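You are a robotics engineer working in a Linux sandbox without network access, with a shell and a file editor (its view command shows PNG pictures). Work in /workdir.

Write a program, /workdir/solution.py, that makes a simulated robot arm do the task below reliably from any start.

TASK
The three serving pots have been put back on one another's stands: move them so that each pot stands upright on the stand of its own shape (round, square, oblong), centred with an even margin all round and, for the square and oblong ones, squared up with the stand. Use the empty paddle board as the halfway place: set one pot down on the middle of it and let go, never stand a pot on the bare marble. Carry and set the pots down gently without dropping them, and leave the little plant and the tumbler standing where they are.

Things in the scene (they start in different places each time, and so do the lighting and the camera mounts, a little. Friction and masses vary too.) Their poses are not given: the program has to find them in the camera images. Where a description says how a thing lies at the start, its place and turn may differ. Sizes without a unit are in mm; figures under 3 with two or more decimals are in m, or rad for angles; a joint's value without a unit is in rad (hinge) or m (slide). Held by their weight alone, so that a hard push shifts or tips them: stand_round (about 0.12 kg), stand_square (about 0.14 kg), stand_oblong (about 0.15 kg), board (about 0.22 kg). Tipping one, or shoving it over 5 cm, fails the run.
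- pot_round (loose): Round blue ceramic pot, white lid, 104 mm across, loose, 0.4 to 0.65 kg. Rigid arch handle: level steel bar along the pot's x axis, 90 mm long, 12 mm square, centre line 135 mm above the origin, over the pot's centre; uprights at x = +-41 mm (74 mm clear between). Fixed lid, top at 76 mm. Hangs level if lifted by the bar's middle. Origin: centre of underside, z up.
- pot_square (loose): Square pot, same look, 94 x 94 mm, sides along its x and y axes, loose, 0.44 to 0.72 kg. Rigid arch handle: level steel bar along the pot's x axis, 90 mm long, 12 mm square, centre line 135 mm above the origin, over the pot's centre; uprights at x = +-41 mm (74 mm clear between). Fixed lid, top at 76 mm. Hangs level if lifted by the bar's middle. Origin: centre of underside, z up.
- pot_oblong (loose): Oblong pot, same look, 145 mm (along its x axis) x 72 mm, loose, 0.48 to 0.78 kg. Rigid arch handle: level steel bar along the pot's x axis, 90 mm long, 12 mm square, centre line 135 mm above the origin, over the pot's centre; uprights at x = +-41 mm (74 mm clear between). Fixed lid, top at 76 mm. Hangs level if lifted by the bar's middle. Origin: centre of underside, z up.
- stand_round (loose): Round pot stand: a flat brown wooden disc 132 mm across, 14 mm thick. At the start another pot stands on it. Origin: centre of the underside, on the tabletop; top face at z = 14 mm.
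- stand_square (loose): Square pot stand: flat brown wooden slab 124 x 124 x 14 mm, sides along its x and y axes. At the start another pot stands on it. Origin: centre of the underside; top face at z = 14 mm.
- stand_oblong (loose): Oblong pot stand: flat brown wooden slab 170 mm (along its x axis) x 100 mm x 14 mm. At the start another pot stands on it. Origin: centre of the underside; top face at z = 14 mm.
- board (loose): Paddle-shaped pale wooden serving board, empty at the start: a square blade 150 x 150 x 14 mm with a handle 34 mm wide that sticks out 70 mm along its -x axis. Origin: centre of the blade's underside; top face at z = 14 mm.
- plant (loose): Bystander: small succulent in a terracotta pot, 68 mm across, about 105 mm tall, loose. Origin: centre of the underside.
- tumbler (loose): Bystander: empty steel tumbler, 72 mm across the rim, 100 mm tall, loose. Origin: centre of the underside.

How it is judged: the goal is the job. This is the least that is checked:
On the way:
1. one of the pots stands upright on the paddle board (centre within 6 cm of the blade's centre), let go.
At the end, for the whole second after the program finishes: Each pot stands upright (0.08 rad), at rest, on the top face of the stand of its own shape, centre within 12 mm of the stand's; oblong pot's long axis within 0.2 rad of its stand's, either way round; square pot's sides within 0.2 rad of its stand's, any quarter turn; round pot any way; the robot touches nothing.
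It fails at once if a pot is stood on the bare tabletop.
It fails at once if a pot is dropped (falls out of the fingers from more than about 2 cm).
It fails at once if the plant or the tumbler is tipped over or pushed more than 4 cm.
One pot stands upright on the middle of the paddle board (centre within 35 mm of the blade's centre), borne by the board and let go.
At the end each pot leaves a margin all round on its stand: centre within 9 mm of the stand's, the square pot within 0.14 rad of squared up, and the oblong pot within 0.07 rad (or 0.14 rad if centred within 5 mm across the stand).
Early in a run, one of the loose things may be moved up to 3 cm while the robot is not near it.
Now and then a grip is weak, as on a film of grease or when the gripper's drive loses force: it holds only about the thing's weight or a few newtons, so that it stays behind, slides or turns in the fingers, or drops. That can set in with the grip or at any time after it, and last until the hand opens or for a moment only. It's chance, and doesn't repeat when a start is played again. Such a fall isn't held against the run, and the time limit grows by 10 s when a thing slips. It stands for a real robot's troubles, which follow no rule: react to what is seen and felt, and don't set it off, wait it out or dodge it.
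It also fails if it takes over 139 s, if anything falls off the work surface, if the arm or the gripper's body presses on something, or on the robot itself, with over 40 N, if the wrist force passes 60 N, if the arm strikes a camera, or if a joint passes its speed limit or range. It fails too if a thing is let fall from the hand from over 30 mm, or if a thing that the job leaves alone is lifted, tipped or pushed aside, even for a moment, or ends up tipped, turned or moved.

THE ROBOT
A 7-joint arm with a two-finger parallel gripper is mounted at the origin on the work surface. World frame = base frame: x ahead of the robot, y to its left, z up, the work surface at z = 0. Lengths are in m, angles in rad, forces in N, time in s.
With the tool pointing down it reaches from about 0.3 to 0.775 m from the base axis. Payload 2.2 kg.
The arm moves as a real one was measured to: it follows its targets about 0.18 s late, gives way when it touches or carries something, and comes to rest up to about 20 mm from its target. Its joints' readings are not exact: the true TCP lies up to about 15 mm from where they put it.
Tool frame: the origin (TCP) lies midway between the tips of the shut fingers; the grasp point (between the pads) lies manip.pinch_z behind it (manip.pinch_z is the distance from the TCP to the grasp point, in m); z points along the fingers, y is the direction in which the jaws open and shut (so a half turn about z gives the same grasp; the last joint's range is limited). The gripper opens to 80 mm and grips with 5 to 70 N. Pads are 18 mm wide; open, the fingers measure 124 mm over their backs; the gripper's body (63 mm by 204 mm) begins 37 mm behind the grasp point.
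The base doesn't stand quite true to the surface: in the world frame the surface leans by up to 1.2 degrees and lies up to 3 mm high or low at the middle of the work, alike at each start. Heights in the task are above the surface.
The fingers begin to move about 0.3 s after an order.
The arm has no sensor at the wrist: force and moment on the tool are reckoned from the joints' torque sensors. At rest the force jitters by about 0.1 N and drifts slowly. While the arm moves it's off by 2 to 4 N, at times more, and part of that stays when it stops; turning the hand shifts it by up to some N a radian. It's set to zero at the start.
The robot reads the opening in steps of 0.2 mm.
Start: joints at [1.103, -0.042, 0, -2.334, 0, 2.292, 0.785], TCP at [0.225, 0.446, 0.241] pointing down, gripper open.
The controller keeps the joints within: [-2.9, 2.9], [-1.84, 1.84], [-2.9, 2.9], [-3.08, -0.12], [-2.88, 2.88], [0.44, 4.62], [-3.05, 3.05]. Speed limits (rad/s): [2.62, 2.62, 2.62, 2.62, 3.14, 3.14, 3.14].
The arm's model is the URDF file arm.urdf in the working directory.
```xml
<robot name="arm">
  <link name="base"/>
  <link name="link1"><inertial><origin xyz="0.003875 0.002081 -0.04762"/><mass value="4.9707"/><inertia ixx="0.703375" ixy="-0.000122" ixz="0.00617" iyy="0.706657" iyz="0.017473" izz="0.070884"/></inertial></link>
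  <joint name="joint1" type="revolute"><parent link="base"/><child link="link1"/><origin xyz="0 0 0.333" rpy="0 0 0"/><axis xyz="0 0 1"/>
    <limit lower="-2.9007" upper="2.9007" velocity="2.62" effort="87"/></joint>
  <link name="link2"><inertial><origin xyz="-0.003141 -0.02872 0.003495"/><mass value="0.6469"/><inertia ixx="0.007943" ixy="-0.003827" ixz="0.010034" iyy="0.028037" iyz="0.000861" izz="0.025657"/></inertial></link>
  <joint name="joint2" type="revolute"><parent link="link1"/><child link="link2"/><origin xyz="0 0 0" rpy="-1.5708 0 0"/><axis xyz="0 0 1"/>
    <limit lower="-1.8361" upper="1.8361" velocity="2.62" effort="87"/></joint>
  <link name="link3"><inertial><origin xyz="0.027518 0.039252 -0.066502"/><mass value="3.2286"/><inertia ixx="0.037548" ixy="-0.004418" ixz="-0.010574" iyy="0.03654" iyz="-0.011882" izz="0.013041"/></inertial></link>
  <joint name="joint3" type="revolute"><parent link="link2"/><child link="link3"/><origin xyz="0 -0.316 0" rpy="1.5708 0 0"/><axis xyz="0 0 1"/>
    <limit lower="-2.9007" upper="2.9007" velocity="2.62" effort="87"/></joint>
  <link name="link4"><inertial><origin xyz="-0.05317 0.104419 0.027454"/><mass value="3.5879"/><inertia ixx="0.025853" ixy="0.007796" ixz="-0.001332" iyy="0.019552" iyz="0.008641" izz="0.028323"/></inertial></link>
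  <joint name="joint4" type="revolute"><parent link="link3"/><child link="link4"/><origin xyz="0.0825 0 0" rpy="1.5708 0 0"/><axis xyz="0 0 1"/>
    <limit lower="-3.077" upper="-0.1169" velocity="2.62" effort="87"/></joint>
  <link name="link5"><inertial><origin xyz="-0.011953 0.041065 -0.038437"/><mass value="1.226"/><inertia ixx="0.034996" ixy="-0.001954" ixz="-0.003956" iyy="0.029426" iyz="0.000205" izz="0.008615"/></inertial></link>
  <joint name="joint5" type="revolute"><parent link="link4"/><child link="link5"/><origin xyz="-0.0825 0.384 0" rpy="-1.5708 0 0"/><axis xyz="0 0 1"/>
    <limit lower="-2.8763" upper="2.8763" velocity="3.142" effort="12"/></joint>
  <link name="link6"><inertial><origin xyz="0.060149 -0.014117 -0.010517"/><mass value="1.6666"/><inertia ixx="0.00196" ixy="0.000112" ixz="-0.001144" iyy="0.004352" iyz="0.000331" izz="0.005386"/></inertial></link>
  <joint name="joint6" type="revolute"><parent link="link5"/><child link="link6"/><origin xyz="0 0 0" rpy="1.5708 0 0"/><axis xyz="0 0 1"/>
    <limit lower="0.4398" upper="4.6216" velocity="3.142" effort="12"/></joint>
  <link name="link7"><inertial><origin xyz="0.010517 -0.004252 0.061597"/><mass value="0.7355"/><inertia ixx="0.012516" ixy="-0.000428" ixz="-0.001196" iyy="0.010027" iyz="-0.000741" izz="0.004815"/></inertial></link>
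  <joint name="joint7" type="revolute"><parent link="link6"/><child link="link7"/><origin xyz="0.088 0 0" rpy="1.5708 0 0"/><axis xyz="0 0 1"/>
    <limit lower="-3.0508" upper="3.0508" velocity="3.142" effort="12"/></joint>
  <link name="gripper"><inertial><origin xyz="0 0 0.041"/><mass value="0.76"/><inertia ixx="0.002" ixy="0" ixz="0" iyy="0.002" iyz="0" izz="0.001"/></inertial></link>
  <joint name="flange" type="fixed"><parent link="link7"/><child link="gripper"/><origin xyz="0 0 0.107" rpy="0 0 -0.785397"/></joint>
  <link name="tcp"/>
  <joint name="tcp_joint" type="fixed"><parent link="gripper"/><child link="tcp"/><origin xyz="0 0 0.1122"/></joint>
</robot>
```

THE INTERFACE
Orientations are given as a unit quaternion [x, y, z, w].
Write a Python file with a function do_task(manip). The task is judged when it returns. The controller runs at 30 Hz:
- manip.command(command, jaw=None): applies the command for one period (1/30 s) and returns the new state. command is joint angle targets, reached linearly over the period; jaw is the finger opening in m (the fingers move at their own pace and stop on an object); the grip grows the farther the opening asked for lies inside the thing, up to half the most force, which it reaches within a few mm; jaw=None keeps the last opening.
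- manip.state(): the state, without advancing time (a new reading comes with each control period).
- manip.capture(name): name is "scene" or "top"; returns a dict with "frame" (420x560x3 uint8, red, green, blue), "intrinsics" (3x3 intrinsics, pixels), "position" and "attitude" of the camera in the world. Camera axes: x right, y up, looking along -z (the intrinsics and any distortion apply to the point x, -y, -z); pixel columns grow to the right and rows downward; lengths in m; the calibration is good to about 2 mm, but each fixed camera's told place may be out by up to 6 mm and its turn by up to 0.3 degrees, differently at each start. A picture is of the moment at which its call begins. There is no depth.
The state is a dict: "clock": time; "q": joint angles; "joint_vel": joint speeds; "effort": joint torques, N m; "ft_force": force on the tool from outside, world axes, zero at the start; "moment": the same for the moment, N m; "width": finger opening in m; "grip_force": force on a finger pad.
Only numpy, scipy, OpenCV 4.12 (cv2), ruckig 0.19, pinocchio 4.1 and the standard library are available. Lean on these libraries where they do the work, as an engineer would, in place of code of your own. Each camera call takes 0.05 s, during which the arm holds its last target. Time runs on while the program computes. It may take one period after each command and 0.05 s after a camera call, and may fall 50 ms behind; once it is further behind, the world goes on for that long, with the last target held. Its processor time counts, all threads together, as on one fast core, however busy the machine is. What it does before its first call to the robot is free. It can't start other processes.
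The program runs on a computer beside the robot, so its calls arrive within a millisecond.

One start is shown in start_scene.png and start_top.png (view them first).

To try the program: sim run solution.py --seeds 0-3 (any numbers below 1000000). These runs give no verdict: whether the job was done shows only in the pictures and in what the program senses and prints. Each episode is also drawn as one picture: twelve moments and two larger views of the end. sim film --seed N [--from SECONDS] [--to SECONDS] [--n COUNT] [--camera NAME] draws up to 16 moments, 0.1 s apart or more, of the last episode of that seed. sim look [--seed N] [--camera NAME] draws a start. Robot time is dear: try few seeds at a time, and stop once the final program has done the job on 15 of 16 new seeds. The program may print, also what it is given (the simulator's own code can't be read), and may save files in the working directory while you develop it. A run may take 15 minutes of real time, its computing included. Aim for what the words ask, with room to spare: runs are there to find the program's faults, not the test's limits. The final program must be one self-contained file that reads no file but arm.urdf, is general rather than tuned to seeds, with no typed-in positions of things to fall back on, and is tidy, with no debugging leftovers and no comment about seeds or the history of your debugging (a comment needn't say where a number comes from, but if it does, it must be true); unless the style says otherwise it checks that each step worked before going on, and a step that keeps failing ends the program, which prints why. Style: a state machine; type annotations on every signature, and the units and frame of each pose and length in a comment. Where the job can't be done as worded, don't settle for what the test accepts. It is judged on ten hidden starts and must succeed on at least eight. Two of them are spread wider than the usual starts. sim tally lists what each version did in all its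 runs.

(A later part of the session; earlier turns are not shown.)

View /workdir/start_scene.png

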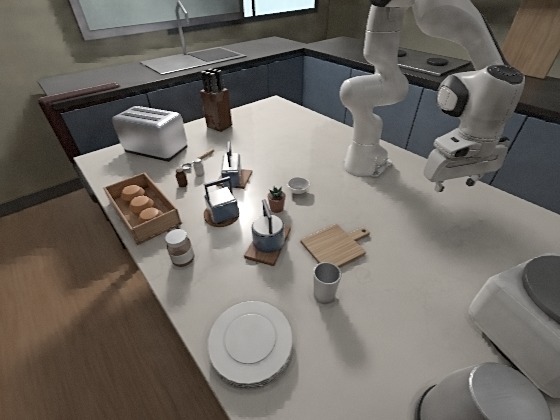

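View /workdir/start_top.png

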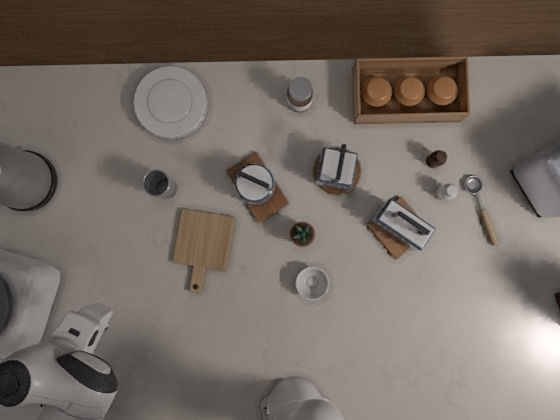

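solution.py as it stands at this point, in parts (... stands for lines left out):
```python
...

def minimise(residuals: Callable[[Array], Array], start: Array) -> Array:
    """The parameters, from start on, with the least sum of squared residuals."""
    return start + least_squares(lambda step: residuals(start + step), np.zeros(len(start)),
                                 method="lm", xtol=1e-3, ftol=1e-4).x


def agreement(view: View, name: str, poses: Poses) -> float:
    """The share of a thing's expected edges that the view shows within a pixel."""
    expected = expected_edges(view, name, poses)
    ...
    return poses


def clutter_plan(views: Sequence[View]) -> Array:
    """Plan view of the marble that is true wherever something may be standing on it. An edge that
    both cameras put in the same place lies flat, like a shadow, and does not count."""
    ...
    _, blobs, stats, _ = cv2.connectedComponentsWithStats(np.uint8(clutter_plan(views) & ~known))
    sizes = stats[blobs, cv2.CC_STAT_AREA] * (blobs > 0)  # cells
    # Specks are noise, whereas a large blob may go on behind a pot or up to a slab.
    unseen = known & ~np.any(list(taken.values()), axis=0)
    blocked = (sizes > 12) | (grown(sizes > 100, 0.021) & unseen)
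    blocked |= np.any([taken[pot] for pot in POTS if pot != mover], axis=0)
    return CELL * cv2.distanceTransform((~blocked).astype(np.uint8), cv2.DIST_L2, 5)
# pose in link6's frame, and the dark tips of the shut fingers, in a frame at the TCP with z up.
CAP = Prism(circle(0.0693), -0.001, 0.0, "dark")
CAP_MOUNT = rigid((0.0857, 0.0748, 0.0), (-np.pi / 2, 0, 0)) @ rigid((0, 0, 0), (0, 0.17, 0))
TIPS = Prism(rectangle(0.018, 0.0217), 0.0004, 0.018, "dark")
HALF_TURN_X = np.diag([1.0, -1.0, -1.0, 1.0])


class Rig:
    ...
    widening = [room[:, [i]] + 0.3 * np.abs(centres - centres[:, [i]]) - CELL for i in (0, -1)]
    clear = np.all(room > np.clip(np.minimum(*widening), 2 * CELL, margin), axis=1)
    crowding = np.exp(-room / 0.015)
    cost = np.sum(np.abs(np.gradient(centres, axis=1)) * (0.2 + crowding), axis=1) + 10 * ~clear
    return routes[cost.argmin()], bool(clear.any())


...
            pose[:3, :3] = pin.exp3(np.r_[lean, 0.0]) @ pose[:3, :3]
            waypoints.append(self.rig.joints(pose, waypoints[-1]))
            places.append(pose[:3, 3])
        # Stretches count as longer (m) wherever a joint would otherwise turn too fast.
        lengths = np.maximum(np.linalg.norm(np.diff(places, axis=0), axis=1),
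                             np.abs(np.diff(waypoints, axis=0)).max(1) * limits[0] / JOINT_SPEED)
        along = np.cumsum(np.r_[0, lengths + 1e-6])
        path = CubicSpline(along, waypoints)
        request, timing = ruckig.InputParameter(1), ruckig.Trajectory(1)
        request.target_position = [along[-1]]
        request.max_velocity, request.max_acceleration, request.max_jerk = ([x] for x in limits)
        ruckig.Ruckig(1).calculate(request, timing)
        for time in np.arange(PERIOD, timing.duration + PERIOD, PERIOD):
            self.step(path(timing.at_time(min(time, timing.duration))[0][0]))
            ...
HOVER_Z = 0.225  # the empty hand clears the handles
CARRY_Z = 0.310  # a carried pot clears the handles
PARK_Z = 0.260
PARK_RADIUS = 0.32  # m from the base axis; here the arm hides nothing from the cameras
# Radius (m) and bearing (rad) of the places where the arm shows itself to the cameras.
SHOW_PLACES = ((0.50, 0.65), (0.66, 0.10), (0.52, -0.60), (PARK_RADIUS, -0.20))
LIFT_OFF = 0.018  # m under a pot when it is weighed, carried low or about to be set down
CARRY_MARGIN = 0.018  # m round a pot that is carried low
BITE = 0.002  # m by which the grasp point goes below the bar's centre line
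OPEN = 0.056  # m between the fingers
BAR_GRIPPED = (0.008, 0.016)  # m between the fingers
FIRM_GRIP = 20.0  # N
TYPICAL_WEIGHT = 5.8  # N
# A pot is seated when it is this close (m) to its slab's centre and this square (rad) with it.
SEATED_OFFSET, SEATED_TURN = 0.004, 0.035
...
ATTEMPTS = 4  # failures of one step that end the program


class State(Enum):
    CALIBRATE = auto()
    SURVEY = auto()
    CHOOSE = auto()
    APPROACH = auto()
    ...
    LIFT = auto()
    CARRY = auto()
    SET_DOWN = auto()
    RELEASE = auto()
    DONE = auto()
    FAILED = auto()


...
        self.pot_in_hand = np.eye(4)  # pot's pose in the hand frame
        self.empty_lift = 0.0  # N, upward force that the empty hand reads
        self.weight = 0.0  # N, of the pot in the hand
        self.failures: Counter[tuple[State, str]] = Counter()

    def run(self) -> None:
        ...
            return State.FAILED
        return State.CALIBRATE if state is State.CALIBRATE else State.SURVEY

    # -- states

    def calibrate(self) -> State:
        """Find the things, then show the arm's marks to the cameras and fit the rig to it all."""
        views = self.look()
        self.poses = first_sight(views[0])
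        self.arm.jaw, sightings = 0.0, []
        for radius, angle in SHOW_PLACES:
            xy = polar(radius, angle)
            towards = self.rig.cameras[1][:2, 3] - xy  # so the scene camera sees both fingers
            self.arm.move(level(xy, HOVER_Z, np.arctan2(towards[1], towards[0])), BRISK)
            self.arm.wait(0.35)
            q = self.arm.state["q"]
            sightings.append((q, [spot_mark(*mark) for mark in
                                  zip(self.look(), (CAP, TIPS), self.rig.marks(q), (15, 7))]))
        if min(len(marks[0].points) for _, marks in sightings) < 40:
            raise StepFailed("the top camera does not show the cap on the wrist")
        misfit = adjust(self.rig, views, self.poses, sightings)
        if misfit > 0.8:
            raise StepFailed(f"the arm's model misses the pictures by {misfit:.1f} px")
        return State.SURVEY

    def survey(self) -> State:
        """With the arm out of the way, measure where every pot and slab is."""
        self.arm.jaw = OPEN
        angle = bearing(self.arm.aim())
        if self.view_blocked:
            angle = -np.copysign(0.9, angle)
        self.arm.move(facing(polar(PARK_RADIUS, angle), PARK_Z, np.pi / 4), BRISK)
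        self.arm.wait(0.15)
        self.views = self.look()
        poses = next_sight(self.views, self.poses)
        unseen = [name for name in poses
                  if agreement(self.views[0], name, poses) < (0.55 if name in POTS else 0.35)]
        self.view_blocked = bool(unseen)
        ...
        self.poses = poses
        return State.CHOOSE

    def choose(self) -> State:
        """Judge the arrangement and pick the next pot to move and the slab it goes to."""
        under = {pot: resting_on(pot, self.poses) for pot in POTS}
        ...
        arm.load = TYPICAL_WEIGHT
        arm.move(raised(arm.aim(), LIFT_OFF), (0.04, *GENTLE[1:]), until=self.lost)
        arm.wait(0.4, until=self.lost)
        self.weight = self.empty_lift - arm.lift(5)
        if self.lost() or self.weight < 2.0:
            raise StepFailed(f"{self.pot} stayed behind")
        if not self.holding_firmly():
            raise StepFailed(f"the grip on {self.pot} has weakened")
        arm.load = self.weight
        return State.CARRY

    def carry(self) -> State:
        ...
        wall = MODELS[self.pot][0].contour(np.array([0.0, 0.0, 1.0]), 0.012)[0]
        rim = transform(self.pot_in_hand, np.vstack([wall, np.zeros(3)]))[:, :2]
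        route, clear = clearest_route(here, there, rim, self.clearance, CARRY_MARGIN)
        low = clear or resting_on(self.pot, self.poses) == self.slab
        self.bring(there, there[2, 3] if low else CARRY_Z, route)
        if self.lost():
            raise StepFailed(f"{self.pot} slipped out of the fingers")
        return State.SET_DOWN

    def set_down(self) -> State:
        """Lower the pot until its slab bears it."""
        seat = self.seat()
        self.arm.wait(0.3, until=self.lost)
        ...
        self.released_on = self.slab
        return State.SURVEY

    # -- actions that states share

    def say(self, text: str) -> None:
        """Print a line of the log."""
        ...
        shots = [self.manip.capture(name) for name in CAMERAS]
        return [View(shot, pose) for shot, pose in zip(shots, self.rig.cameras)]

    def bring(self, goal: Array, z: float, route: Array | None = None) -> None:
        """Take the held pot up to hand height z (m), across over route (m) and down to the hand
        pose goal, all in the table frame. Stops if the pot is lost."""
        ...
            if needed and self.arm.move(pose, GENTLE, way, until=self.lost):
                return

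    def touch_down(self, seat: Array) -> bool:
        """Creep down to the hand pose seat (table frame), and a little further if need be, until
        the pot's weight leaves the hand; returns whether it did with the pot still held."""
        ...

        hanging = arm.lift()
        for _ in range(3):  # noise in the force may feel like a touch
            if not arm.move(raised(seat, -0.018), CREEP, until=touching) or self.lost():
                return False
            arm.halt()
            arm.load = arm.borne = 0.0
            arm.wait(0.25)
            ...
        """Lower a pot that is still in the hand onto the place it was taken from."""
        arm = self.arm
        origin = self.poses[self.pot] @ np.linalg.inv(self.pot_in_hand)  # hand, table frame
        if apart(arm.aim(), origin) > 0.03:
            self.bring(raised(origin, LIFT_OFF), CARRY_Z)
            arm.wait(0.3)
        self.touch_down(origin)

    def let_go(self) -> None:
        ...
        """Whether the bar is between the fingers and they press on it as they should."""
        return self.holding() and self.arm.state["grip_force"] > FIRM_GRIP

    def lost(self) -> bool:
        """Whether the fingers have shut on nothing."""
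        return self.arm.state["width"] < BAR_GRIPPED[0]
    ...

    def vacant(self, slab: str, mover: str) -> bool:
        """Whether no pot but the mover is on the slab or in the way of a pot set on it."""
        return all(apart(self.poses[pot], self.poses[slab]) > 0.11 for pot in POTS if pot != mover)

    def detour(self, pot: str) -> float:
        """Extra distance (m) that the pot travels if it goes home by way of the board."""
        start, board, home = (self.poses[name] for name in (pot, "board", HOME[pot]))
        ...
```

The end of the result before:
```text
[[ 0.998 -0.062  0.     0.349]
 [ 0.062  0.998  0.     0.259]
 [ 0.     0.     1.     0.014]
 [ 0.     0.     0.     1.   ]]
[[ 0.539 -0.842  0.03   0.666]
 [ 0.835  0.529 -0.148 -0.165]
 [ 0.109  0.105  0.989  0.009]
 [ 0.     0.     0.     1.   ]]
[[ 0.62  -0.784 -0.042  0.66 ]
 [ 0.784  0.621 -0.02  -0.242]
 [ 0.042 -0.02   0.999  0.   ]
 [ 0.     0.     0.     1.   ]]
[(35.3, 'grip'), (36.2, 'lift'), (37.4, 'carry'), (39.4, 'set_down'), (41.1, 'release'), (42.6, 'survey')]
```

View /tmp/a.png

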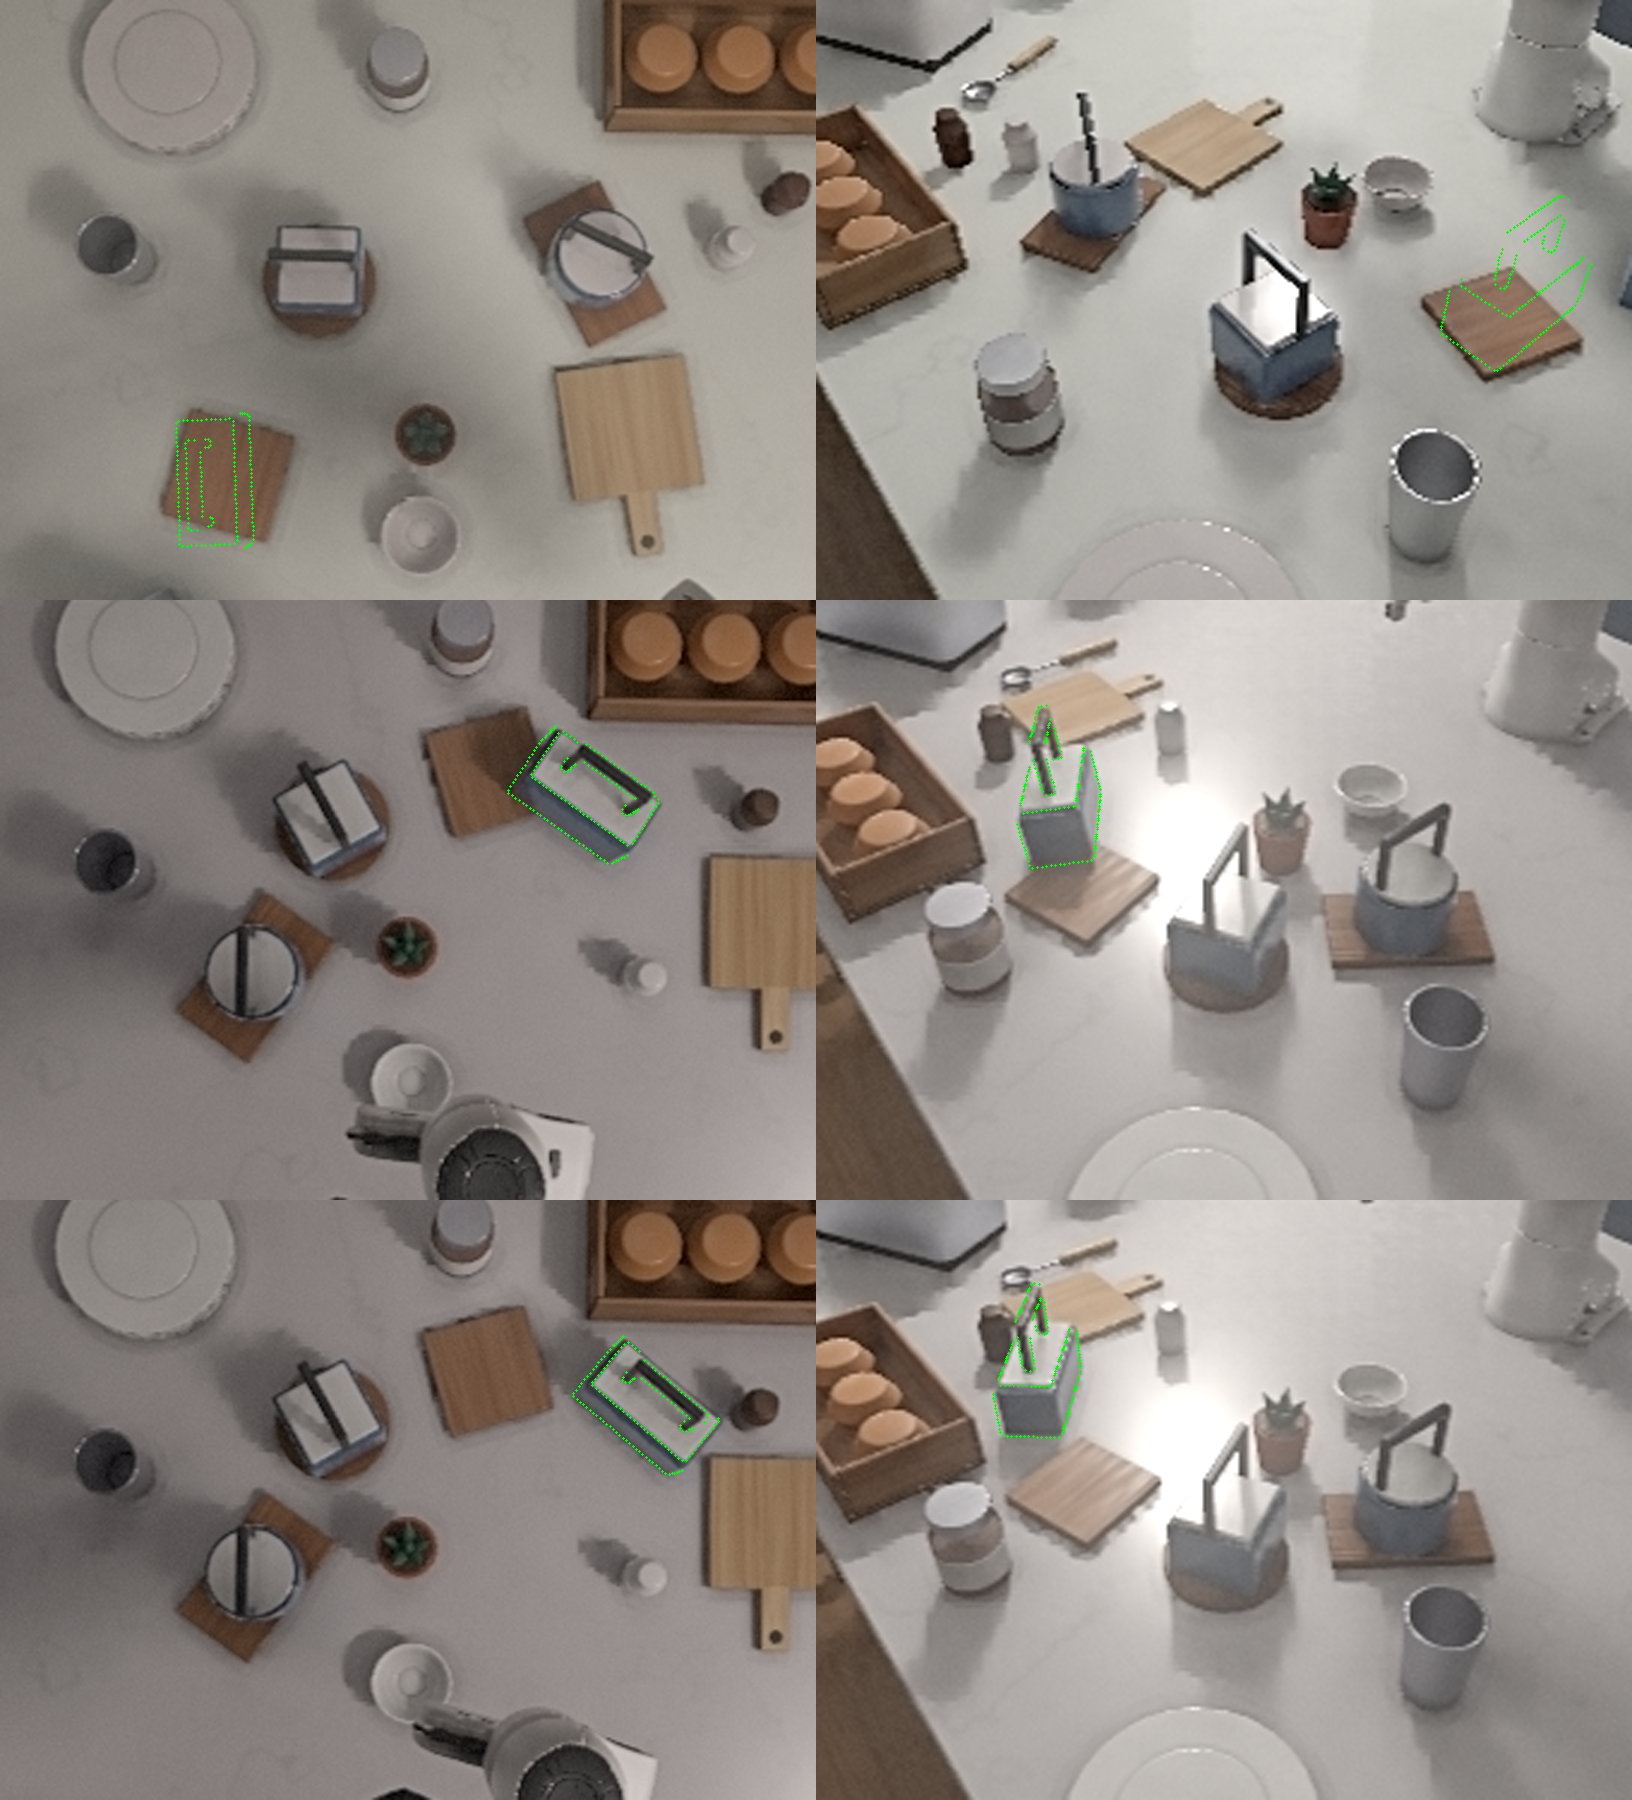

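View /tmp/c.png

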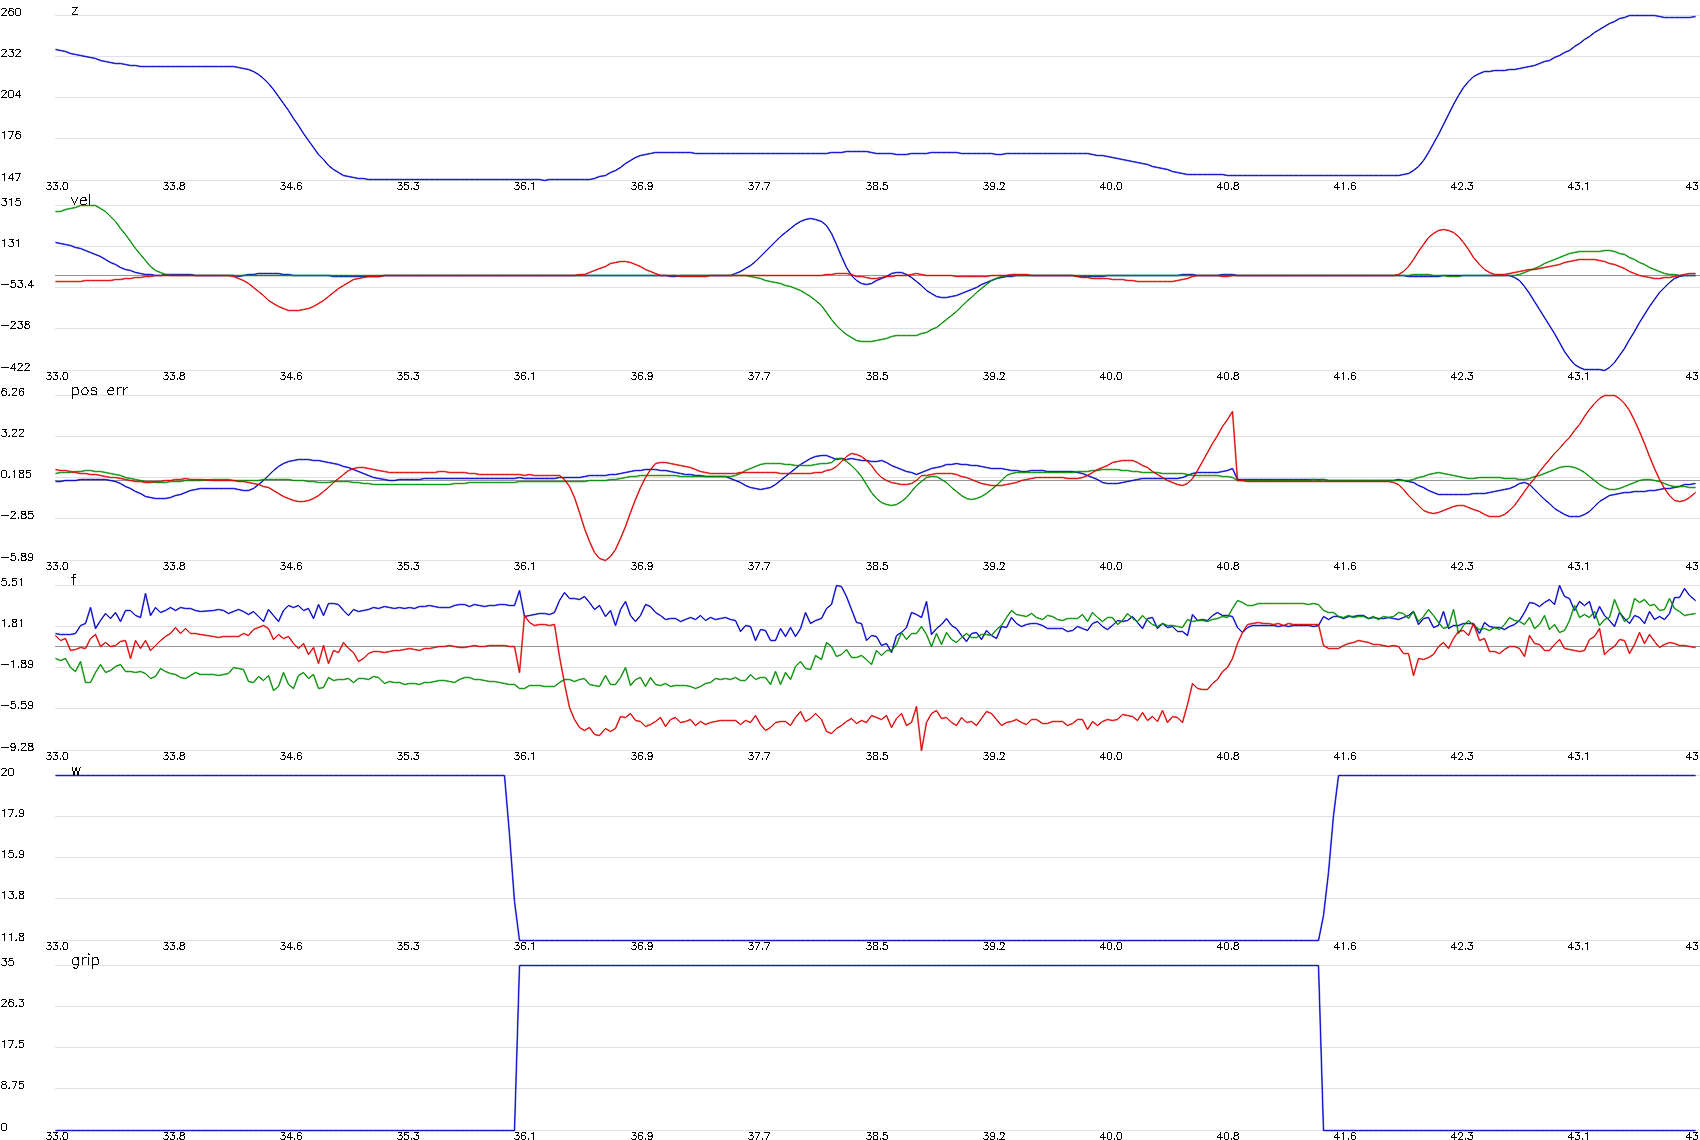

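```bash
cd /workdir; python3 - <<'E'
s=open('solution.py').read()
def rep(a,b):
    global s
    assert s.count(a)==1,(s.count(a),a); s=s.replace(a,b)
def between(a,b,new):
    global s
    i=s.index(a);j=s.index(b,i);s=s[:i]+new+s[j:]
between("    return start + least_squares(lambda","def agreement(",'''
    def stepped(step: Array) -> Array:
        return residuals(start + step)

    return start + least_squares(stepped, np.zeros(len(start)), method="lm", xtol=1e-3, ftol=1e-4).x


''')
rep('''def clutter_plan(''','''def unseen(top: View, poses: Poses) -> list[str]:
    """The things that the top view does not bear out."""
    return [name for name in poses if agreement(top, name, poses) < (0.5 if name in POTS else 0.3)]


def clutter_plan(''')
rep("    unseen = known & ~np.any","    obscured = known & ~np.any")
rep("0.021) & unseen)","0.021) & obscured)")
rep('''    cost = np.sum(np.abs(np.gradient(centres, axis=1)) * (0.2 + crowding), axis=1) + 10 * ~clear
''','''    cost = (np.sum(np.abs(np.gradient(centres, axis=1)) * (0.2 + crowding), axis=1)
            + 0.5 * np.sum(np.abs(np.diff(centres, 2, axis=1)), axis=1) + 10 * ~clear)
''')
between("        # Stretches count as longer","        request, timing =",'''        strides = np.diff(places, axis=0)  # m
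        lengths = np.linalg.norm(strides, axis=1) + 1e-6
        curvature = np.linalg.norm(np.diff(strides / lengths[:, None], axis=0), axis=1) / lengths[1:]
        speed = min(limits[0], max(0.12, np.sqrt(1.5 * limits[1] / (curvature.max() + 1e-6))))
        # Stretches count as longer wherever a joint would otherwise turn too fast.
        turns = np.abs(np.diff(waypoints, axis=0)).max(axis=1)  # rad
        along = np.cumsum(np.r_[0, np.maximum(lengths, turns * speed / JOINT_SPEED)])
        path = CubicSpline(along, waypoints)
''')
rep("        request.max_velocity, request.max_acceleration, request.max_jerk = ([x] for x in limits)\n",
    "        request.max_velocity = [speed]\n        request.max_acceleration, request.max_jerk = [limits[1]], [limits[2]]\n")
rep("(PARK_RADIUS, -0.20))","(0.38, -0.10))")
rep("PARK_RADIUS = 0.32  # m from the base axis; here the arm hides nothing from the cameras","PARK_RADIUS = 0.32  # m from the base axis; here the arm hides little from the cameras")
rep("TYPICAL_WEIGHT = 5.8  # N","LEAST_WEIGHT, TYPICAL_WEIGHT = 3.9, 5.8  # N, of a pot")
rep("    RELEASE = auto()\n","    RELEASE = auto()\n    RECOVER = auto()\n")
rep('''class State(Enum):
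''','''class State(Enum):
    """The steps of the job. GRIP to RELEASE follow APPROACH in order, and lead back to SURVEY."""
''')
between("        self.failures: Counter","    # -- states",'''        self.failed = State.CALIBRATE  # the latest step that failed
        self.failures: Counter[tuple[State, str]] = Counter()  # per step and pot

    def run(self) -> None:
        """Step through the states until the job is done or a step keeps failing."""
        steps = {State.CALIBRATE: self.calibrate, State.SURVEY: self.survey,
                 State.CHOOSE: self.choose, State.APPROACH: self.approach, State.GRIP: self.grip,
                 State.LIFT: self.lift, State.CARRY: self.carry, State.SET_DOWN: self.set_down,
                 State.RELEASE: self.release, State.RECOVER: self.recover}
        state = State.CALIBRATE
        while state in steps:
            try:
                state = steps[state]()
            except StepFailed as why:
                self.say(f"{state.name} failed: {why}")
                self.failed = state
                self.failures[state, self.pot] += 1
                state = State.FAILED if state in (State.CHOOSE, State.RECOVER) else State.RECOVER
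        if state is State.FAILED:
            self.say(f"giving up because of that failure of {self.failed.name}")

''')
between("    def calibrate(self)","    def choose(self)",'''    def calibrate(self) -> State:
        """Show the arm's marks to the cameras, find the things, and fit the rig to it all."""
        self.rig.correct(np.zeros(len(Rig.SPREAD)))
        self.arm.jaw, sightings = 0.0, []
        for radius, angle in SHOW_PLACES:
            xy = polar(radius, angle)
            towards = self.rig.cameras[1][:2, 3] - xy  # so the scene camera sees both fingers
            self.arm.move(level(xy, HOVER_Z, np.arctan2(towards[1], towards[0])), BRISK)
            self.arm.wait(0.35)
            q = self.arm.state["q"]
            sightings.append((q, [spot_mark(*mark) for mark in
                                  zip(self.look(), (CAP, TIPS), self.rig.marks(q), MARK_REACH)]))
        if min(len(marks[0].points) for _, marks in sightings) < 40:
            raise StepFailed("the top camera does not show the cap on the wrist")
        self.park()
        views = self.look()
        poses = first_sight(views[0])
        misfit = adjust(self.rig, views, poses, sightings)
        if misfit > 0.8:
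            raise StepFailed(f"the arm's model misses the pictures by {misfit:.1f} px")
        self.accept(views, poses)
        return State.SURVEY

    def survey(self) -> State:
        """With the arm out of the way, measure where every pot and slab is."""
        self.park()
        views = self.look()
        self.accept(views, next_sight(views, self.poses))
        return State.CHOOSE

''')
rep('''TIPS = Prism(rectangle(0.018, 0.0217), 0.0004, 0.018, "dark")
''','''TIPS = Prism(rectangle(0.018, 0.0217), 0.0004, 0.018, "dark")
MARK_REACH = (18.0, 7.0)  # px from their told places within which the cap and the tips are sought
''')
between("        self.weight = self.empty_lift - arm.lift(5)","        return State.CARRY",'''        weight = self.empty_lift - arm.lift(5)
        self.weight = max(weight, LEAST_WEIGHT)
        if self.lost() or weight < LEAST_WEIGHT / 2:
            raise StepFailed(f"{self.pot} stayed behind")
        self.check_grip()
        arm.load = self.weight
''')
between("        low = clear or resting_on","        return State.SET_DOWN",'''        low = clear or resting_on(self.pot, self.poses) == self.slab
        z = there[2, 3] if low else CARRY_Z
        self.rise(z)
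        self.check_grip()  # the last moment at which the pot can go straight back down
        self.cross(there, z, route)
        if self.lost():
            raise StepFailed(f"{self.pot} slipped out of the fingers")
''')
rep('''    # -- actions that states share
''','''    def recover(self) -> State:
        """After a failed step: free the hand without dropping anything, then look again."""
        if self.failed in (State.LIFT, State.CARRY, State.SET_DOWN) and self.holding():
            self.put_back()
        self.let_go()
        if self.failures[self.failed, self.pot] >= ATTEMPTS:
            return State.FAILED
        return State.CALIBRATE if self.failed is State.CALIBRATE else State.SURVEY

    # -- actions that states share
''')
between("    def bring(self","    def touch_down(",'''    def accept(self, views: list[View], poses: Poses) -> None:
        """Adopt the poses, provided that the views bear them out."""
        missing = unseen(views[0], poses)
        self.view_blocked = bool(missing)
        if missing:
            raise StepFailed(f"cannot see {', '.join(missing)} standing upright within reach")
        self.views, self.poses = views, poses

    def park(self) -> None:
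        """Draw the open hand back to where it hides nothing: near by, or to the far side if the
        latest look missed something."""
        now = bearing(self.arm.aim())
        wanted = -np.copysign(0.9, now) if self.view_blocked else now
        angles = np.linspace(-1.0, 1.0, 21)
        spots = polar(PARK_RADIUS, angles)
        room = np.full(len(spots), 0.2)  # m to the nearest thing, as far as it matters
        for pose in self.poses.values():
            room = np.minimum(room, np.linalg.norm(spots - pose[:2, 3], axis=1))
        self.arm.jaw = OPEN
        spot = spots[np.argmax(room - 0.05 * np.abs(angles - wanted))]
        self.arm.move(facing(spot, PARK_Z, np.pi / 4), BRISK)
        self.arm.wait(0.2)

    def rise(self, z: float) -> None:
        """Take the hand with its pot straight to height z (m, table frame), and level it."""
        here = self.arm.aim()
        self.bring(level(here[:2, 3], z, yaw_of(here)))

    def cross(self, goal: Array, z: float, route: Array | None = None) -> None:
        """Take the hand with its pot across at height z (m) over route (m), and then down to the
        pose goal, all in the table frame."""
        self.bring(level(goal[:2, 3], z, yaw_of(goal)), route)
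        self.bring(goal)

    def bring(self, goal: Array, route: Array | None = None) -> None:
        """Move the hand gently to a pose over route (m), both in the table frame, for as long as
        it has the pot."""
        if not self.lost() and not np.allclose(goal, self.arm.aim(), atol=0.001):
            self.arm.move(goal, GENTLE, route, until=self.lost)

''')
rep('''            if not arm.move(raised(seat, -0.018), CREEP, until=touching) or self.lost():
                return False
''','''            touched = (arm.move(raised(seat, -OVERTRAVEL), CREEP, until=touching)
                       or arm.wait(1.0, until=touching))
            if not touched or self.lost():
                return False
''')
rep("CARRY_MARGIN = 0.018","OVERTRAVEL = 0.009  # m below its seat that a pot is felt for; stops short of the marble\nCARRY_MARGIN = 0.018")
between("        if apart(arm.aim(), origin) > 0.03:","        self.touch_down(origin)",'''        above = raised(origin, LIFT_OFF)
        if apart(arm.aim(), origin) > 0.03:
            self.rise(CARRY_Z)
            self.cross(above, CARRY_Z)
        else:
            self.bring(above)
        arm.wait(0.3, until=self.lost)
''')
rep('''    def lost(self)''','''    def check_grip(self) -> None:
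        """Fail the step unless the pot is still held firmly."""
        if self.lost():
            raise StepFailed(f"{self.pot} slipped out of the fingers")
        if not self.holding_firmly():
            raise StepFailed(f"the grip on {self.pot} has weakened")

    def lost(self)''')
between('''        return all(apart(self.poses[pot], self.poses[slab]) > 0.11''',"    def detour(",'''        under = {pot: resting_on(pot, self.poses) for pot in POTS if pot != mover}
        return slab not in under.values() and all(
            apart(self.poses[pot], self.poses[slab]) > 0.14 for pot in under if not under[pot])

''')
open('solution.py','w').write(s)
E
sed -n '/^# -* job/,$p' solution.py; awk 'length>100' solution.py
```

```text
# ----------------------------------------------------------------------------------------- job

# Heights of the grasp point (m, table frame).
HOVER_Z = 0.225  # the empty hand clears the handles
CARRY_Z = 0.310  # a carried pot clears the handles
PARK_Z = 0.260
PARK_RADIUS = 0.32  # m from the base axis; here the arm hides little from the cameras
# Radius (m) and bearing (rad) of the places where the arm shows itself to the cameras.
SHOW_PLACES = ((0.50, 0.65), (0.66, 0.10), (0.52, -0.60), (0.38, -0.10))
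LIFT_OFF = 0.018  # m under a pot when it is weighed, carried low or about to be set down
OVERTRAVEL = 0.009  # m below its seat that a pot is felt for; stops short of the marble
CARRY_MARGIN = 0.018  # m round a pot that is carried low
BITE = 0.002  # m by which the grasp point goes below the bar's centre line
OPEN = 0.056  # m between the fingers
BAR_GRIPPED = (0.008, 0.016)  # m between the fingers
FIRM_GRIP = 20.0  # N
LEAST_WEIGHT, TYPICAL_WEIGHT = 3.9, 5.8  # N, of a pot
# A pot is seated when it is this close (m) to its slab's centre and this square (rad) with it.
SEATED_OFFSET, SEATED_TURN = 0.004, 0.035
BOARD_OFFSET = 0.012  # m
TIME_LIMIT, MOVE_TIME = 139.0, 16.0  # s allowed in all, and needed for one more move
ATTEMPTS = 4  # failures of one step that end the program


class State(Enum):
    """The steps of the job. GRIP to RELEASE follow APPROACH in order, and lead back to SURVEY."""
    CALIBRATE = auto()
    SURVEY = auto()
    CHOOSE = auto()
    APPROACH = auto()
    GRIP = auto()
    LIFT = auto()
    CARRY = auto()
    SET_DOWN = auto()
    RELEASE = auto()
    RECOVER = auto()
    DONE = auto()
    FAILED = auto()


class Job:
    """The state machine. Each state's method does one step, checks it and names the next state."""

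    def __init__(self, manip: Any) -> None:
        self.manip = manip
        self.rig = Rig([told_pose(manip.capture(name)) for name in CAMERAS], manip.pinch_z)
        self.arm = Arm(manip, self.rig)
        self.poses: Poses = {}
        self.views: list[View] = []  # of the latest survey
        self.view_blocked = False  # whether the latest survey missed something
        self.pot = self.slab = ""  # the move under way
        self.clearance = np.zeros(PLAN_XY.shape[:2])  # m, plan view of the room for that move
        self.released_on = ""  # the slab on which a pot was let go since the previous survey
        self.board_used = False
        self.doubted: Array | None = None  # pose (table frame) of a pot that seemed to have moved
        self.pot_in_hand = np.eye(4)  # pot's pose in the hand frame
        self.empty_lift = 0.0  # N, upward force that the empty hand reads
        self.weight = 0.0  # N, of the pot in the hand
        self.failed = State.CALIBRATE  # the latest step that failed
        self.failures: Counter[tuple[State, str]] = Counter()  # per step and pot

    def run(self) -> None:
        """Step through the states until the job is done or a step keeps failing."""
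        steps = {State.CALIBRATE: self.calibrate, State.SURVEY: self.survey,
                 State.CHOOSE: self.choose, State.APPROACH: self.approach, State.GRIP: self.grip,
                 State.LIFT: self.lift, State.CARRY: self.carry, State.SET_DOWN: self.set_down,
                 State.RELEASE: self.release, State.RECOVER: self.recover}
        state = State.CALIBRATE
        while state in steps:
            try:
                state = steps[state]()
            except StepFailed as why:
                self.say(f"{state.name} failed: {why}")
                self.failed = state
                self.failures[state, self.pot] += 1
                state = State.FAILED if state in (State.CHOOSE, State.RECOVER) else State.RECOVER
        if state is State.FAILED:
            self.say(f"giving up because of that failure of {self.failed.name}")

    # -- states

    def calibrate(self) -> State:
        """Show the arm's marks to the cameras, find the things, and fit the rig to it all."""
        self.rig.correct(np.zeros(len(Rig.SPREAD)))
        self.arm.jaw, sightings = 0.0, []
        for radius, angle in SHOW_PLACES:
            xy = polar(radius, angle)
            towards = self.rig.cameras[1][:2, 3] - xy  # so the scene camera sees both fingers
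            self.arm.move(level(xy, HOVER_Z, np.arctan2(towards[1], towards[0])), BRISK)
            self.arm.wait(0.35)
            q = self.arm.state["q"]
            sightings.append((q, [spot_mark(*mark) for mark in
                                  zip(self.look(), (CAP, TIPS), self.rig.marks(q), MARK_REACH)]))
        if min(len(marks[0].points) for _, marks in sightings) < 40:
            raise StepFailed("the top camera does not show the cap on the wrist")
        self.park()
        views = self.look()
        poses = first_sight(views[0])
        misfit = adjust(self.rig, views, poses, sightings)
        if misfit > 0.8:
            raise StepFailed(f"the arm's model misses the pictures by {misfit:.1f} px")
        self.accept(views, poses)
        return State.SURVEY

    def survey(self) -> State:
        """With the arm out of the way, measure where every pot and slab is."""
        self.park()
        views = self.look()
        self.accept(views, next_sight(views, self.poses))
        return State.CHOOSE

    def choose(self) -> State:
        """Judge the arrangement and pick the next pot to move and the slab it goes to."""
        under = {pot: resting_on(pot, self.poses) for pot in POTS}
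        on_board = [pot for pot in POTS if under[pot] == "board"]
        if on_board and self.released_on == "board":
            self.board_used |= self.seat_error(on_board[0], "board")[0] < BOARD_OFFSET
        self.released_on = ""
        astray = [pot for pot in POTS if under[pot] is None]
        misplaced = [pot for pot in POTS if under[pot] != HOME[pot]]
        if self.board_used:
            moves = [(pot, HOME[pot]) for pot in misplaced if self.vacant(HOME[pot], pot)]
        else:
            moves = []
        if astray:  # off the marble first: home if that can be, else onto any slab
            pot = astray[0]
            moves = [move for move in moves if move[0] == pot] or [
                (pot, slab) for slab in reversed(SLABS) if self.vacant(slab, pot)]
        elif misplaced and not moves:
            moves = [(pot, "board") for pot in sorted(misplaced, key=self.detour)
                     if self.vacant("board", pot)]
        elif not misplaced:
            moves = [(pot, HOME[pot]) for pot in sorted(POTS, key=self.unseated, reverse=True)
                     if self.unseated(pot) > 1]
        report = ", ".join("{} {:.1f} mm and {:.3f} rad off".format(
            pot, *np.multiply(self.seat_error(pot, HOME[pot]), (1000, 1)))
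            if under[pot] == HOME[pot] else f"{pot} on {under[pot] or 'no slab'}" for pot in POTS)
        if not moves and not misplaced:
            self.say(f"done: {report}")
            return State.DONE
        if not moves:
            raise StepFailed(f"no slab is free: {report}")
        if not misplaced and self.manip.state()["clock"] > TIME_LIMIT - MOVE_TIME:
            raise StepFailed(f"no time is left to seat the pots better: {report}")
        self.pot, self.slab = moves[0]
        if under[self.pot] == self.slab:
            self.failures[State.CHOOSE, self.pot] += 1
            if self.failures[State.CHOOSE, self.pot] >= ATTEMPTS:
                raise StepFailed(f"{self.pot} keeps ending up off-centre: {report}")
        self.clearance = clearance_plan(self.views, self.poses, self.pot)
        self.say(f"{report}; taking {self.pot} to {self.slab}")
        return State.APPROACH

    def approach(self) -> State:
        """Bring the open fingers down on either side of the middle of the bar."""
        arm, pose = self.arm, self.poses[self.pot]
        grasps = [pose @ level((0, 0), BAR_CENTRE - BITE, yaw) for yaw in (0.0, np.pi)]
        grasp = grasps[np.argmin([abs(twist(grasp)) for grasp in grasps])]
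        arm.move(grasp @ rigid((0, 0, HOVER_Z - grasp[2, 3])), BRISK)
        arm.wait(0.25)
        if self.seems_moved():
            raise StepFailed(f"{self.pot} seems to have moved since the survey")
        resting = arm.lift()

        def bumped() -> bool:
            return arm.lift(2) > resting + 6.0

        if arm.move(grasp, GENTLE, until=bumped):
            arm.halt()
            raise StepFailed(f"the hand met something on its way down to {self.pot}")
        arm.wait(0.2)
        arm.wait(0.8, until=arm.arrived)
        if np.linalg.norm(arm.hand()[:3, 3] - grasp[:3, 3]) > 0.005:
            arm.halt()
            raise StepFailed(f"the hand stopped short of the bar of {self.pot}")
        return State.GRIP

    def grip(self) -> State:
        """Shut the fingers on the bar and note how the pot sits in the hand."""
        arm = self.arm
        arm.jaw = 0.0
        arm.wait(0.3)
        self.empty_lift = arm.lift()
        held = np.linalg.inv(arm.hand()) @ self.poses[self.pot]
        if not arm.wait(1.0, until=self.holding_firmly):
            raise StepFailed(f"no firm grip on {self.pot}: {arm.state['width'] * 1000:.1f} mm, "
                             f"{arm.state['grip_force']:.1f} N")
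        arm.wait(0.1)
        # The jaws centre the bar and square it with the hand.
        self.pot_in_hand = level((held[0, 3], 0.0), held[2, 3], 0.0 if held[0, 0] > 0 else np.pi)
        return State.LIFT

    def lift(self) -> State:
        """Take the pot a little way up and check that its weight came along."""
        arm = self.arm
        arm.load = TYPICAL_WEIGHT
        arm.move(raised(arm.aim(), LIFT_OFF), (0.04, *GENTLE[1:]), until=self.lost)
        arm.wait(0.4, until=self.lost)
        weight = self.empty_lift - arm.lift(5)
        self.weight = max(weight, LEAST_WEIGHT)
        if self.lost() or weight < LEAST_WEIGHT / 2:
            raise StepFailed(f"{self.pot} stayed behind")
        self.check_grip()
        arm.load = self.weight
        return State.CARRY

    def carry(self) -> State:
        """Carry the pot to just above its seat: low where the way is clear, so that it would not
        fall far, and otherwise above everything but over as little as possible."""
        here, there = self.arm.aim(), raised(self.seat(), LIFT_OFF)
        wall = MODELS[self.pot][0].contour(np.array([0.0, 0.0, 1.0]), 0.012)[0]
        rim = transform(self.pot_in_hand, np.vstack([wall, np.zeros(3)]))[:, :2]
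        route, clear = clearest_route(here, there, rim, self.clearance, CARRY_MARGIN)
        low = clear or resting_on(self.pot, self.poses) == self.slab
        z = there[2, 3] if low else CARRY_Z
        self.rise(z)
        self.check_grip()  # the last moment at which the pot can go straight back down
        self.cross(there, z, route)
        if self.lost():
            raise StepFailed(f"{self.pot} slipped out of the fingers")
        return State.SET_DOWN

    def set_down(self) -> State:
        """Lower the pot until its slab bears it."""
        seat = self.seat()
        self.arm.wait(0.3, until=self.lost)
        if not self.touch_down(seat):
            raise StepFailed(f"{self.pot} slipped out of the fingers" if self.lost()
                             else f"{self.slab} did not take the weight of {self.pot}")
        return State.RELEASE

    def release(self) -> State:
        """Let the pot go; the next survey shows how it stands."""
        self.let_go()
        if self.arm.state["width"] < OPEN - 0.01:
            raise StepFailed("the fingers did not open")
        self.released_on = self.slab
        return State.SURVEY

    def recover(self) -> State:
        """After a failed step: free the hand without dropping anything, then look again."""
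        if self.failed in (State.LIFT, State.CARRY, State.SET_DOWN) and self.holding():
            self.put_back()
        self.let_go()
        if self.failures[self.failed, self.pot] >= ATTEMPTS:
            return State.FAILED
        return State.CALIBRATE if self.failed is State.CALIBRATE else State.SURVEY

    # -- actions that states share

    def say(self, text: str) -> None:
        """Print a line of the log."""
        print(f"[{self.manip.state()['clock']:5.1f} s] {text}")

    def look(self) -> list[View]:
        """A fresh view from each camera."""
        shots = [self.manip.capture(name) for name in CAMERAS]
        return [View(shot, pose) for shot, pose in zip(shots, self.rig.cameras)]

    def accept(self, views: list[View], poses: Poses) -> None:
        """Adopt the poses, provided that the views bear them out."""
        missing = unseen(views[0], poses)
        self.view_blocked = bool(missing)
        if missing:
            raise StepFailed(f"cannot see {', '.join(missing)} standing upright within reach")
        self.views, self.poses = views, poses

    def park(self) -> None:
        """Draw the open hand back to where it hides nothing: near by, or to the far side if the
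        latest look missed something."""
        now = bearing(self.arm.aim())
        wanted = -np.copysign(0.9, now) if self.view_blocked else now
        angles = np.linspace(-1.0, 1.0, 21)
        spots = polar(PARK_RADIUS, angles)
        room = np.full(len(spots), 0.2)  # m to the nearest thing, as far as it matters
        for pose in self.poses.values():
            room = np.minimum(room, np.linalg.norm(spots - pose[:2, 3], axis=1))
        self.arm.jaw = OPEN
        spot = spots[np.argmax(room - 0.05 * np.abs(angles - wanted))]
        self.arm.move(facing(spot, PARK_Z, np.pi / 4), BRISK)
        self.arm.wait(0.2)

    def rise(self, z: float) -> None:
        """Take the hand with its pot straight to height z (m, table frame), and level it."""
        here = self.arm.aim()
        self.bring(level(here[:2, 3], z, yaw_of(here)))

    def cross(self, goal: Array, z: float, route: Array | None = None) -> None:
        """Take the hand with its pot across at height z (m) over route (m), and then down to the
        pose goal, all in the table frame."""
        self.bring(level(goal[:2, 3], z, yaw_of(goal)), route)
        self.bring(goal)

    def bring(self, goal: Array, route: Array | None = None) -> None:
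        """Move the hand gently to a pose over route (m), both in the table frame, for as long as
        it has the pot."""
        if not self.lost() and not np.allclose(goal, self.arm.aim(), atol=0.001):
            self.arm.move(goal, GENTLE, route, until=self.lost)

    def touch_down(self, seat: Array) -> bool:
        """Creep down to the hand pose seat (table frame), and a little further if need be, until
        the pot's weight leaves the hand; returns whether it did with the pot still held."""
        arm = self.arm

        def touching() -> bool:
            return self.lost() or arm.lift(3) > hanging + 0.7 * self.weight

        hanging = arm.lift()
        for _ in range(3):  # noise in the force may feel like a touch
            touched = (arm.move(raised(seat, -OVERTRAVEL), CREEP, until=touching)
                       or arm.wait(1.0, until=touching))
            if not touched or self.lost():
                return False
            arm.halt()
            arm.load = arm.borne = 0.0
            arm.wait(0.25)
            if arm.lift(4) > hanging + 0.5 * self.weight:
                return True
            arm.load = self.weight
        return False

    def put_back(self) -> None:
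        """Lower a pot that is still in the hand onto the place it was taken from."""
        arm = self.arm
        origin = self.poses[self.pot] @ np.linalg.inv(self.pot_in_hand)  # hand, table frame
        above = raised(origin, LIFT_OFF)
        if apart(arm.aim(), origin) > 0.03:
            self.rise(CARRY_Z)
            self.cross(above, CARRY_Z)
        else:
            self.bring(above)
        arm.wait(0.3, until=self.lost)
        self.touch_down(origin)

    def let_go(self) -> None:
        """Open the fingers and rise clear of the handles."""
        arm = self.arm

        def clear() -> bool:
            return arm.state["width"] > OPEN - 0.015

        arm.load, arm.jaw = 0.0, OPEN
        arm.wait(1.5, until=clear)
        hand = arm.aim()
        if hand[2, 3] < HOVER_Z - 0.005:
            arm.move(hand @ rigid((0, 0, HOVER_Z - hand[2, 3])), BRISK)

    # -- judgements

    def holding(self) -> bool:
        """Whether the bar is between the fingers."""
        return BAR_GRIPPED[0] < self.arm.state["width"] < BAR_GRIPPED[1]

    def holding_firmly(self) -> bool:
        """Whether the bar is between the fingers and they press on it as they should."""
        return self.holding() and self.arm.state["grip_force"] > FIRM_GRIP

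    def check_grip(self) -> None:
        """Fail the step unless the pot is still held firmly."""
        if self.lost():
            raise StepFailed(f"{self.pot} slipped out of the fingers")
        if not self.holding_firmly():
            raise StepFailed(f"the grip on {self.pot} has weakened")

    def lost(self) -> bool:
        """Whether the fingers have shut on nothing."""
        return self.arm.state["width"] < BAR_GRIPPED[0]

    def seems_moved(self) -> bool:
        """Whether the scene camera no longer shows the pot where the survey did. A doubt that a
        further survey has already put to rest is not raised again."""
        pose = self.poses[self.pot]
        if self.doubted is not None and apart(self.doubted, pose) < 0.003:
            return False
        view = View(self.manip.capture(CAMERAS[1]), self.rig.cameras[1])
        before, now = (agreement(seen, self.pot, self.poses) for seen in (self.views[1], view))
        self.doubted = pose if now < 0.6 * before else None
        return self.doubted is not None

    def vacant(self, slab: str, mover: str) -> bool:
        """Whether no pot but the mover is on the slab or in the way of a pot set on it."""
        under = {pot: resting_on(pot, self.poses) for pot in POTS if pot != mover}
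        return slab not in under.values() and all(
            apart(self.poses[pot], self.poses[slab]) > 0.14 for pot in under if not under[pot])

    def detour(self, pot: str) -> float:
        """Extra distance (m) that the pot travels if it goes home by way of the board."""
        start, board, home = (self.poses[name] for name in (pot, "board", HOME[pot]))
        return apart(start, board) + apart(board, home) - apart(start, home)

    def seat_error(self, pot: str, slab: str) -> tuple[float, float]:
        """How far (m) the pot is from the slab's centre and how far (rad) from square with it."""
        turn = yaw_of(self.poses[pot]) - yaw_of(self.poses[slab])
        askew = abs(wrap(turn, SEAT_PERIOD[slab])) if slab in SEAT_PERIOD else 0.0
        return apart(self.poses[pot], self.poses[slab]), askew

    def unseated(self, pot: str) -> float:
        """The pot's error on its own stand as a multiple of what counts as seated."""
        offset, askew = self.seat_error(pot, HOME[pot])
        return max(offset / SEATED_OFFSET, askew / SEATED_TURN)

    def seat(self) -> Array:
        """The hand pose (table frame) that seats the held pot with the least twist of the wrist."""
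        slab, now = self.poses[self.slab], twist(self.arm.aim())
        if self.slab in SEAT_PERIOD and self.pot != "pot_round":
            yaws = yaw_of(slab) + np.arange(0, 2 * np.pi, SEAT_PERIOD[self.slab])
        else:
            yaws = [yaw_of(facing(slab[:2, 3], 0.0, now) @ self.pot_in_hand)]
        hands = [level(slab[:2, 3], SLAB_TOP, yaw) @ np.linalg.inv(self.pot_in_hand)
                 for yaw in yaws]
        return hands[np.argmin([abs(twist(hand) - now) + 10 * (abs(twist(hand)) > 2.7)
                                for hand in hands])]


def do_task(manip: Any) -> None:
    """Put each pot on the stand of its own shape."""
    Job(manip).run()
        curvature = np.linalg.norm(np.diff(strides / lengths[:, None], axis=0), axis=1) / lengths[1:]
```

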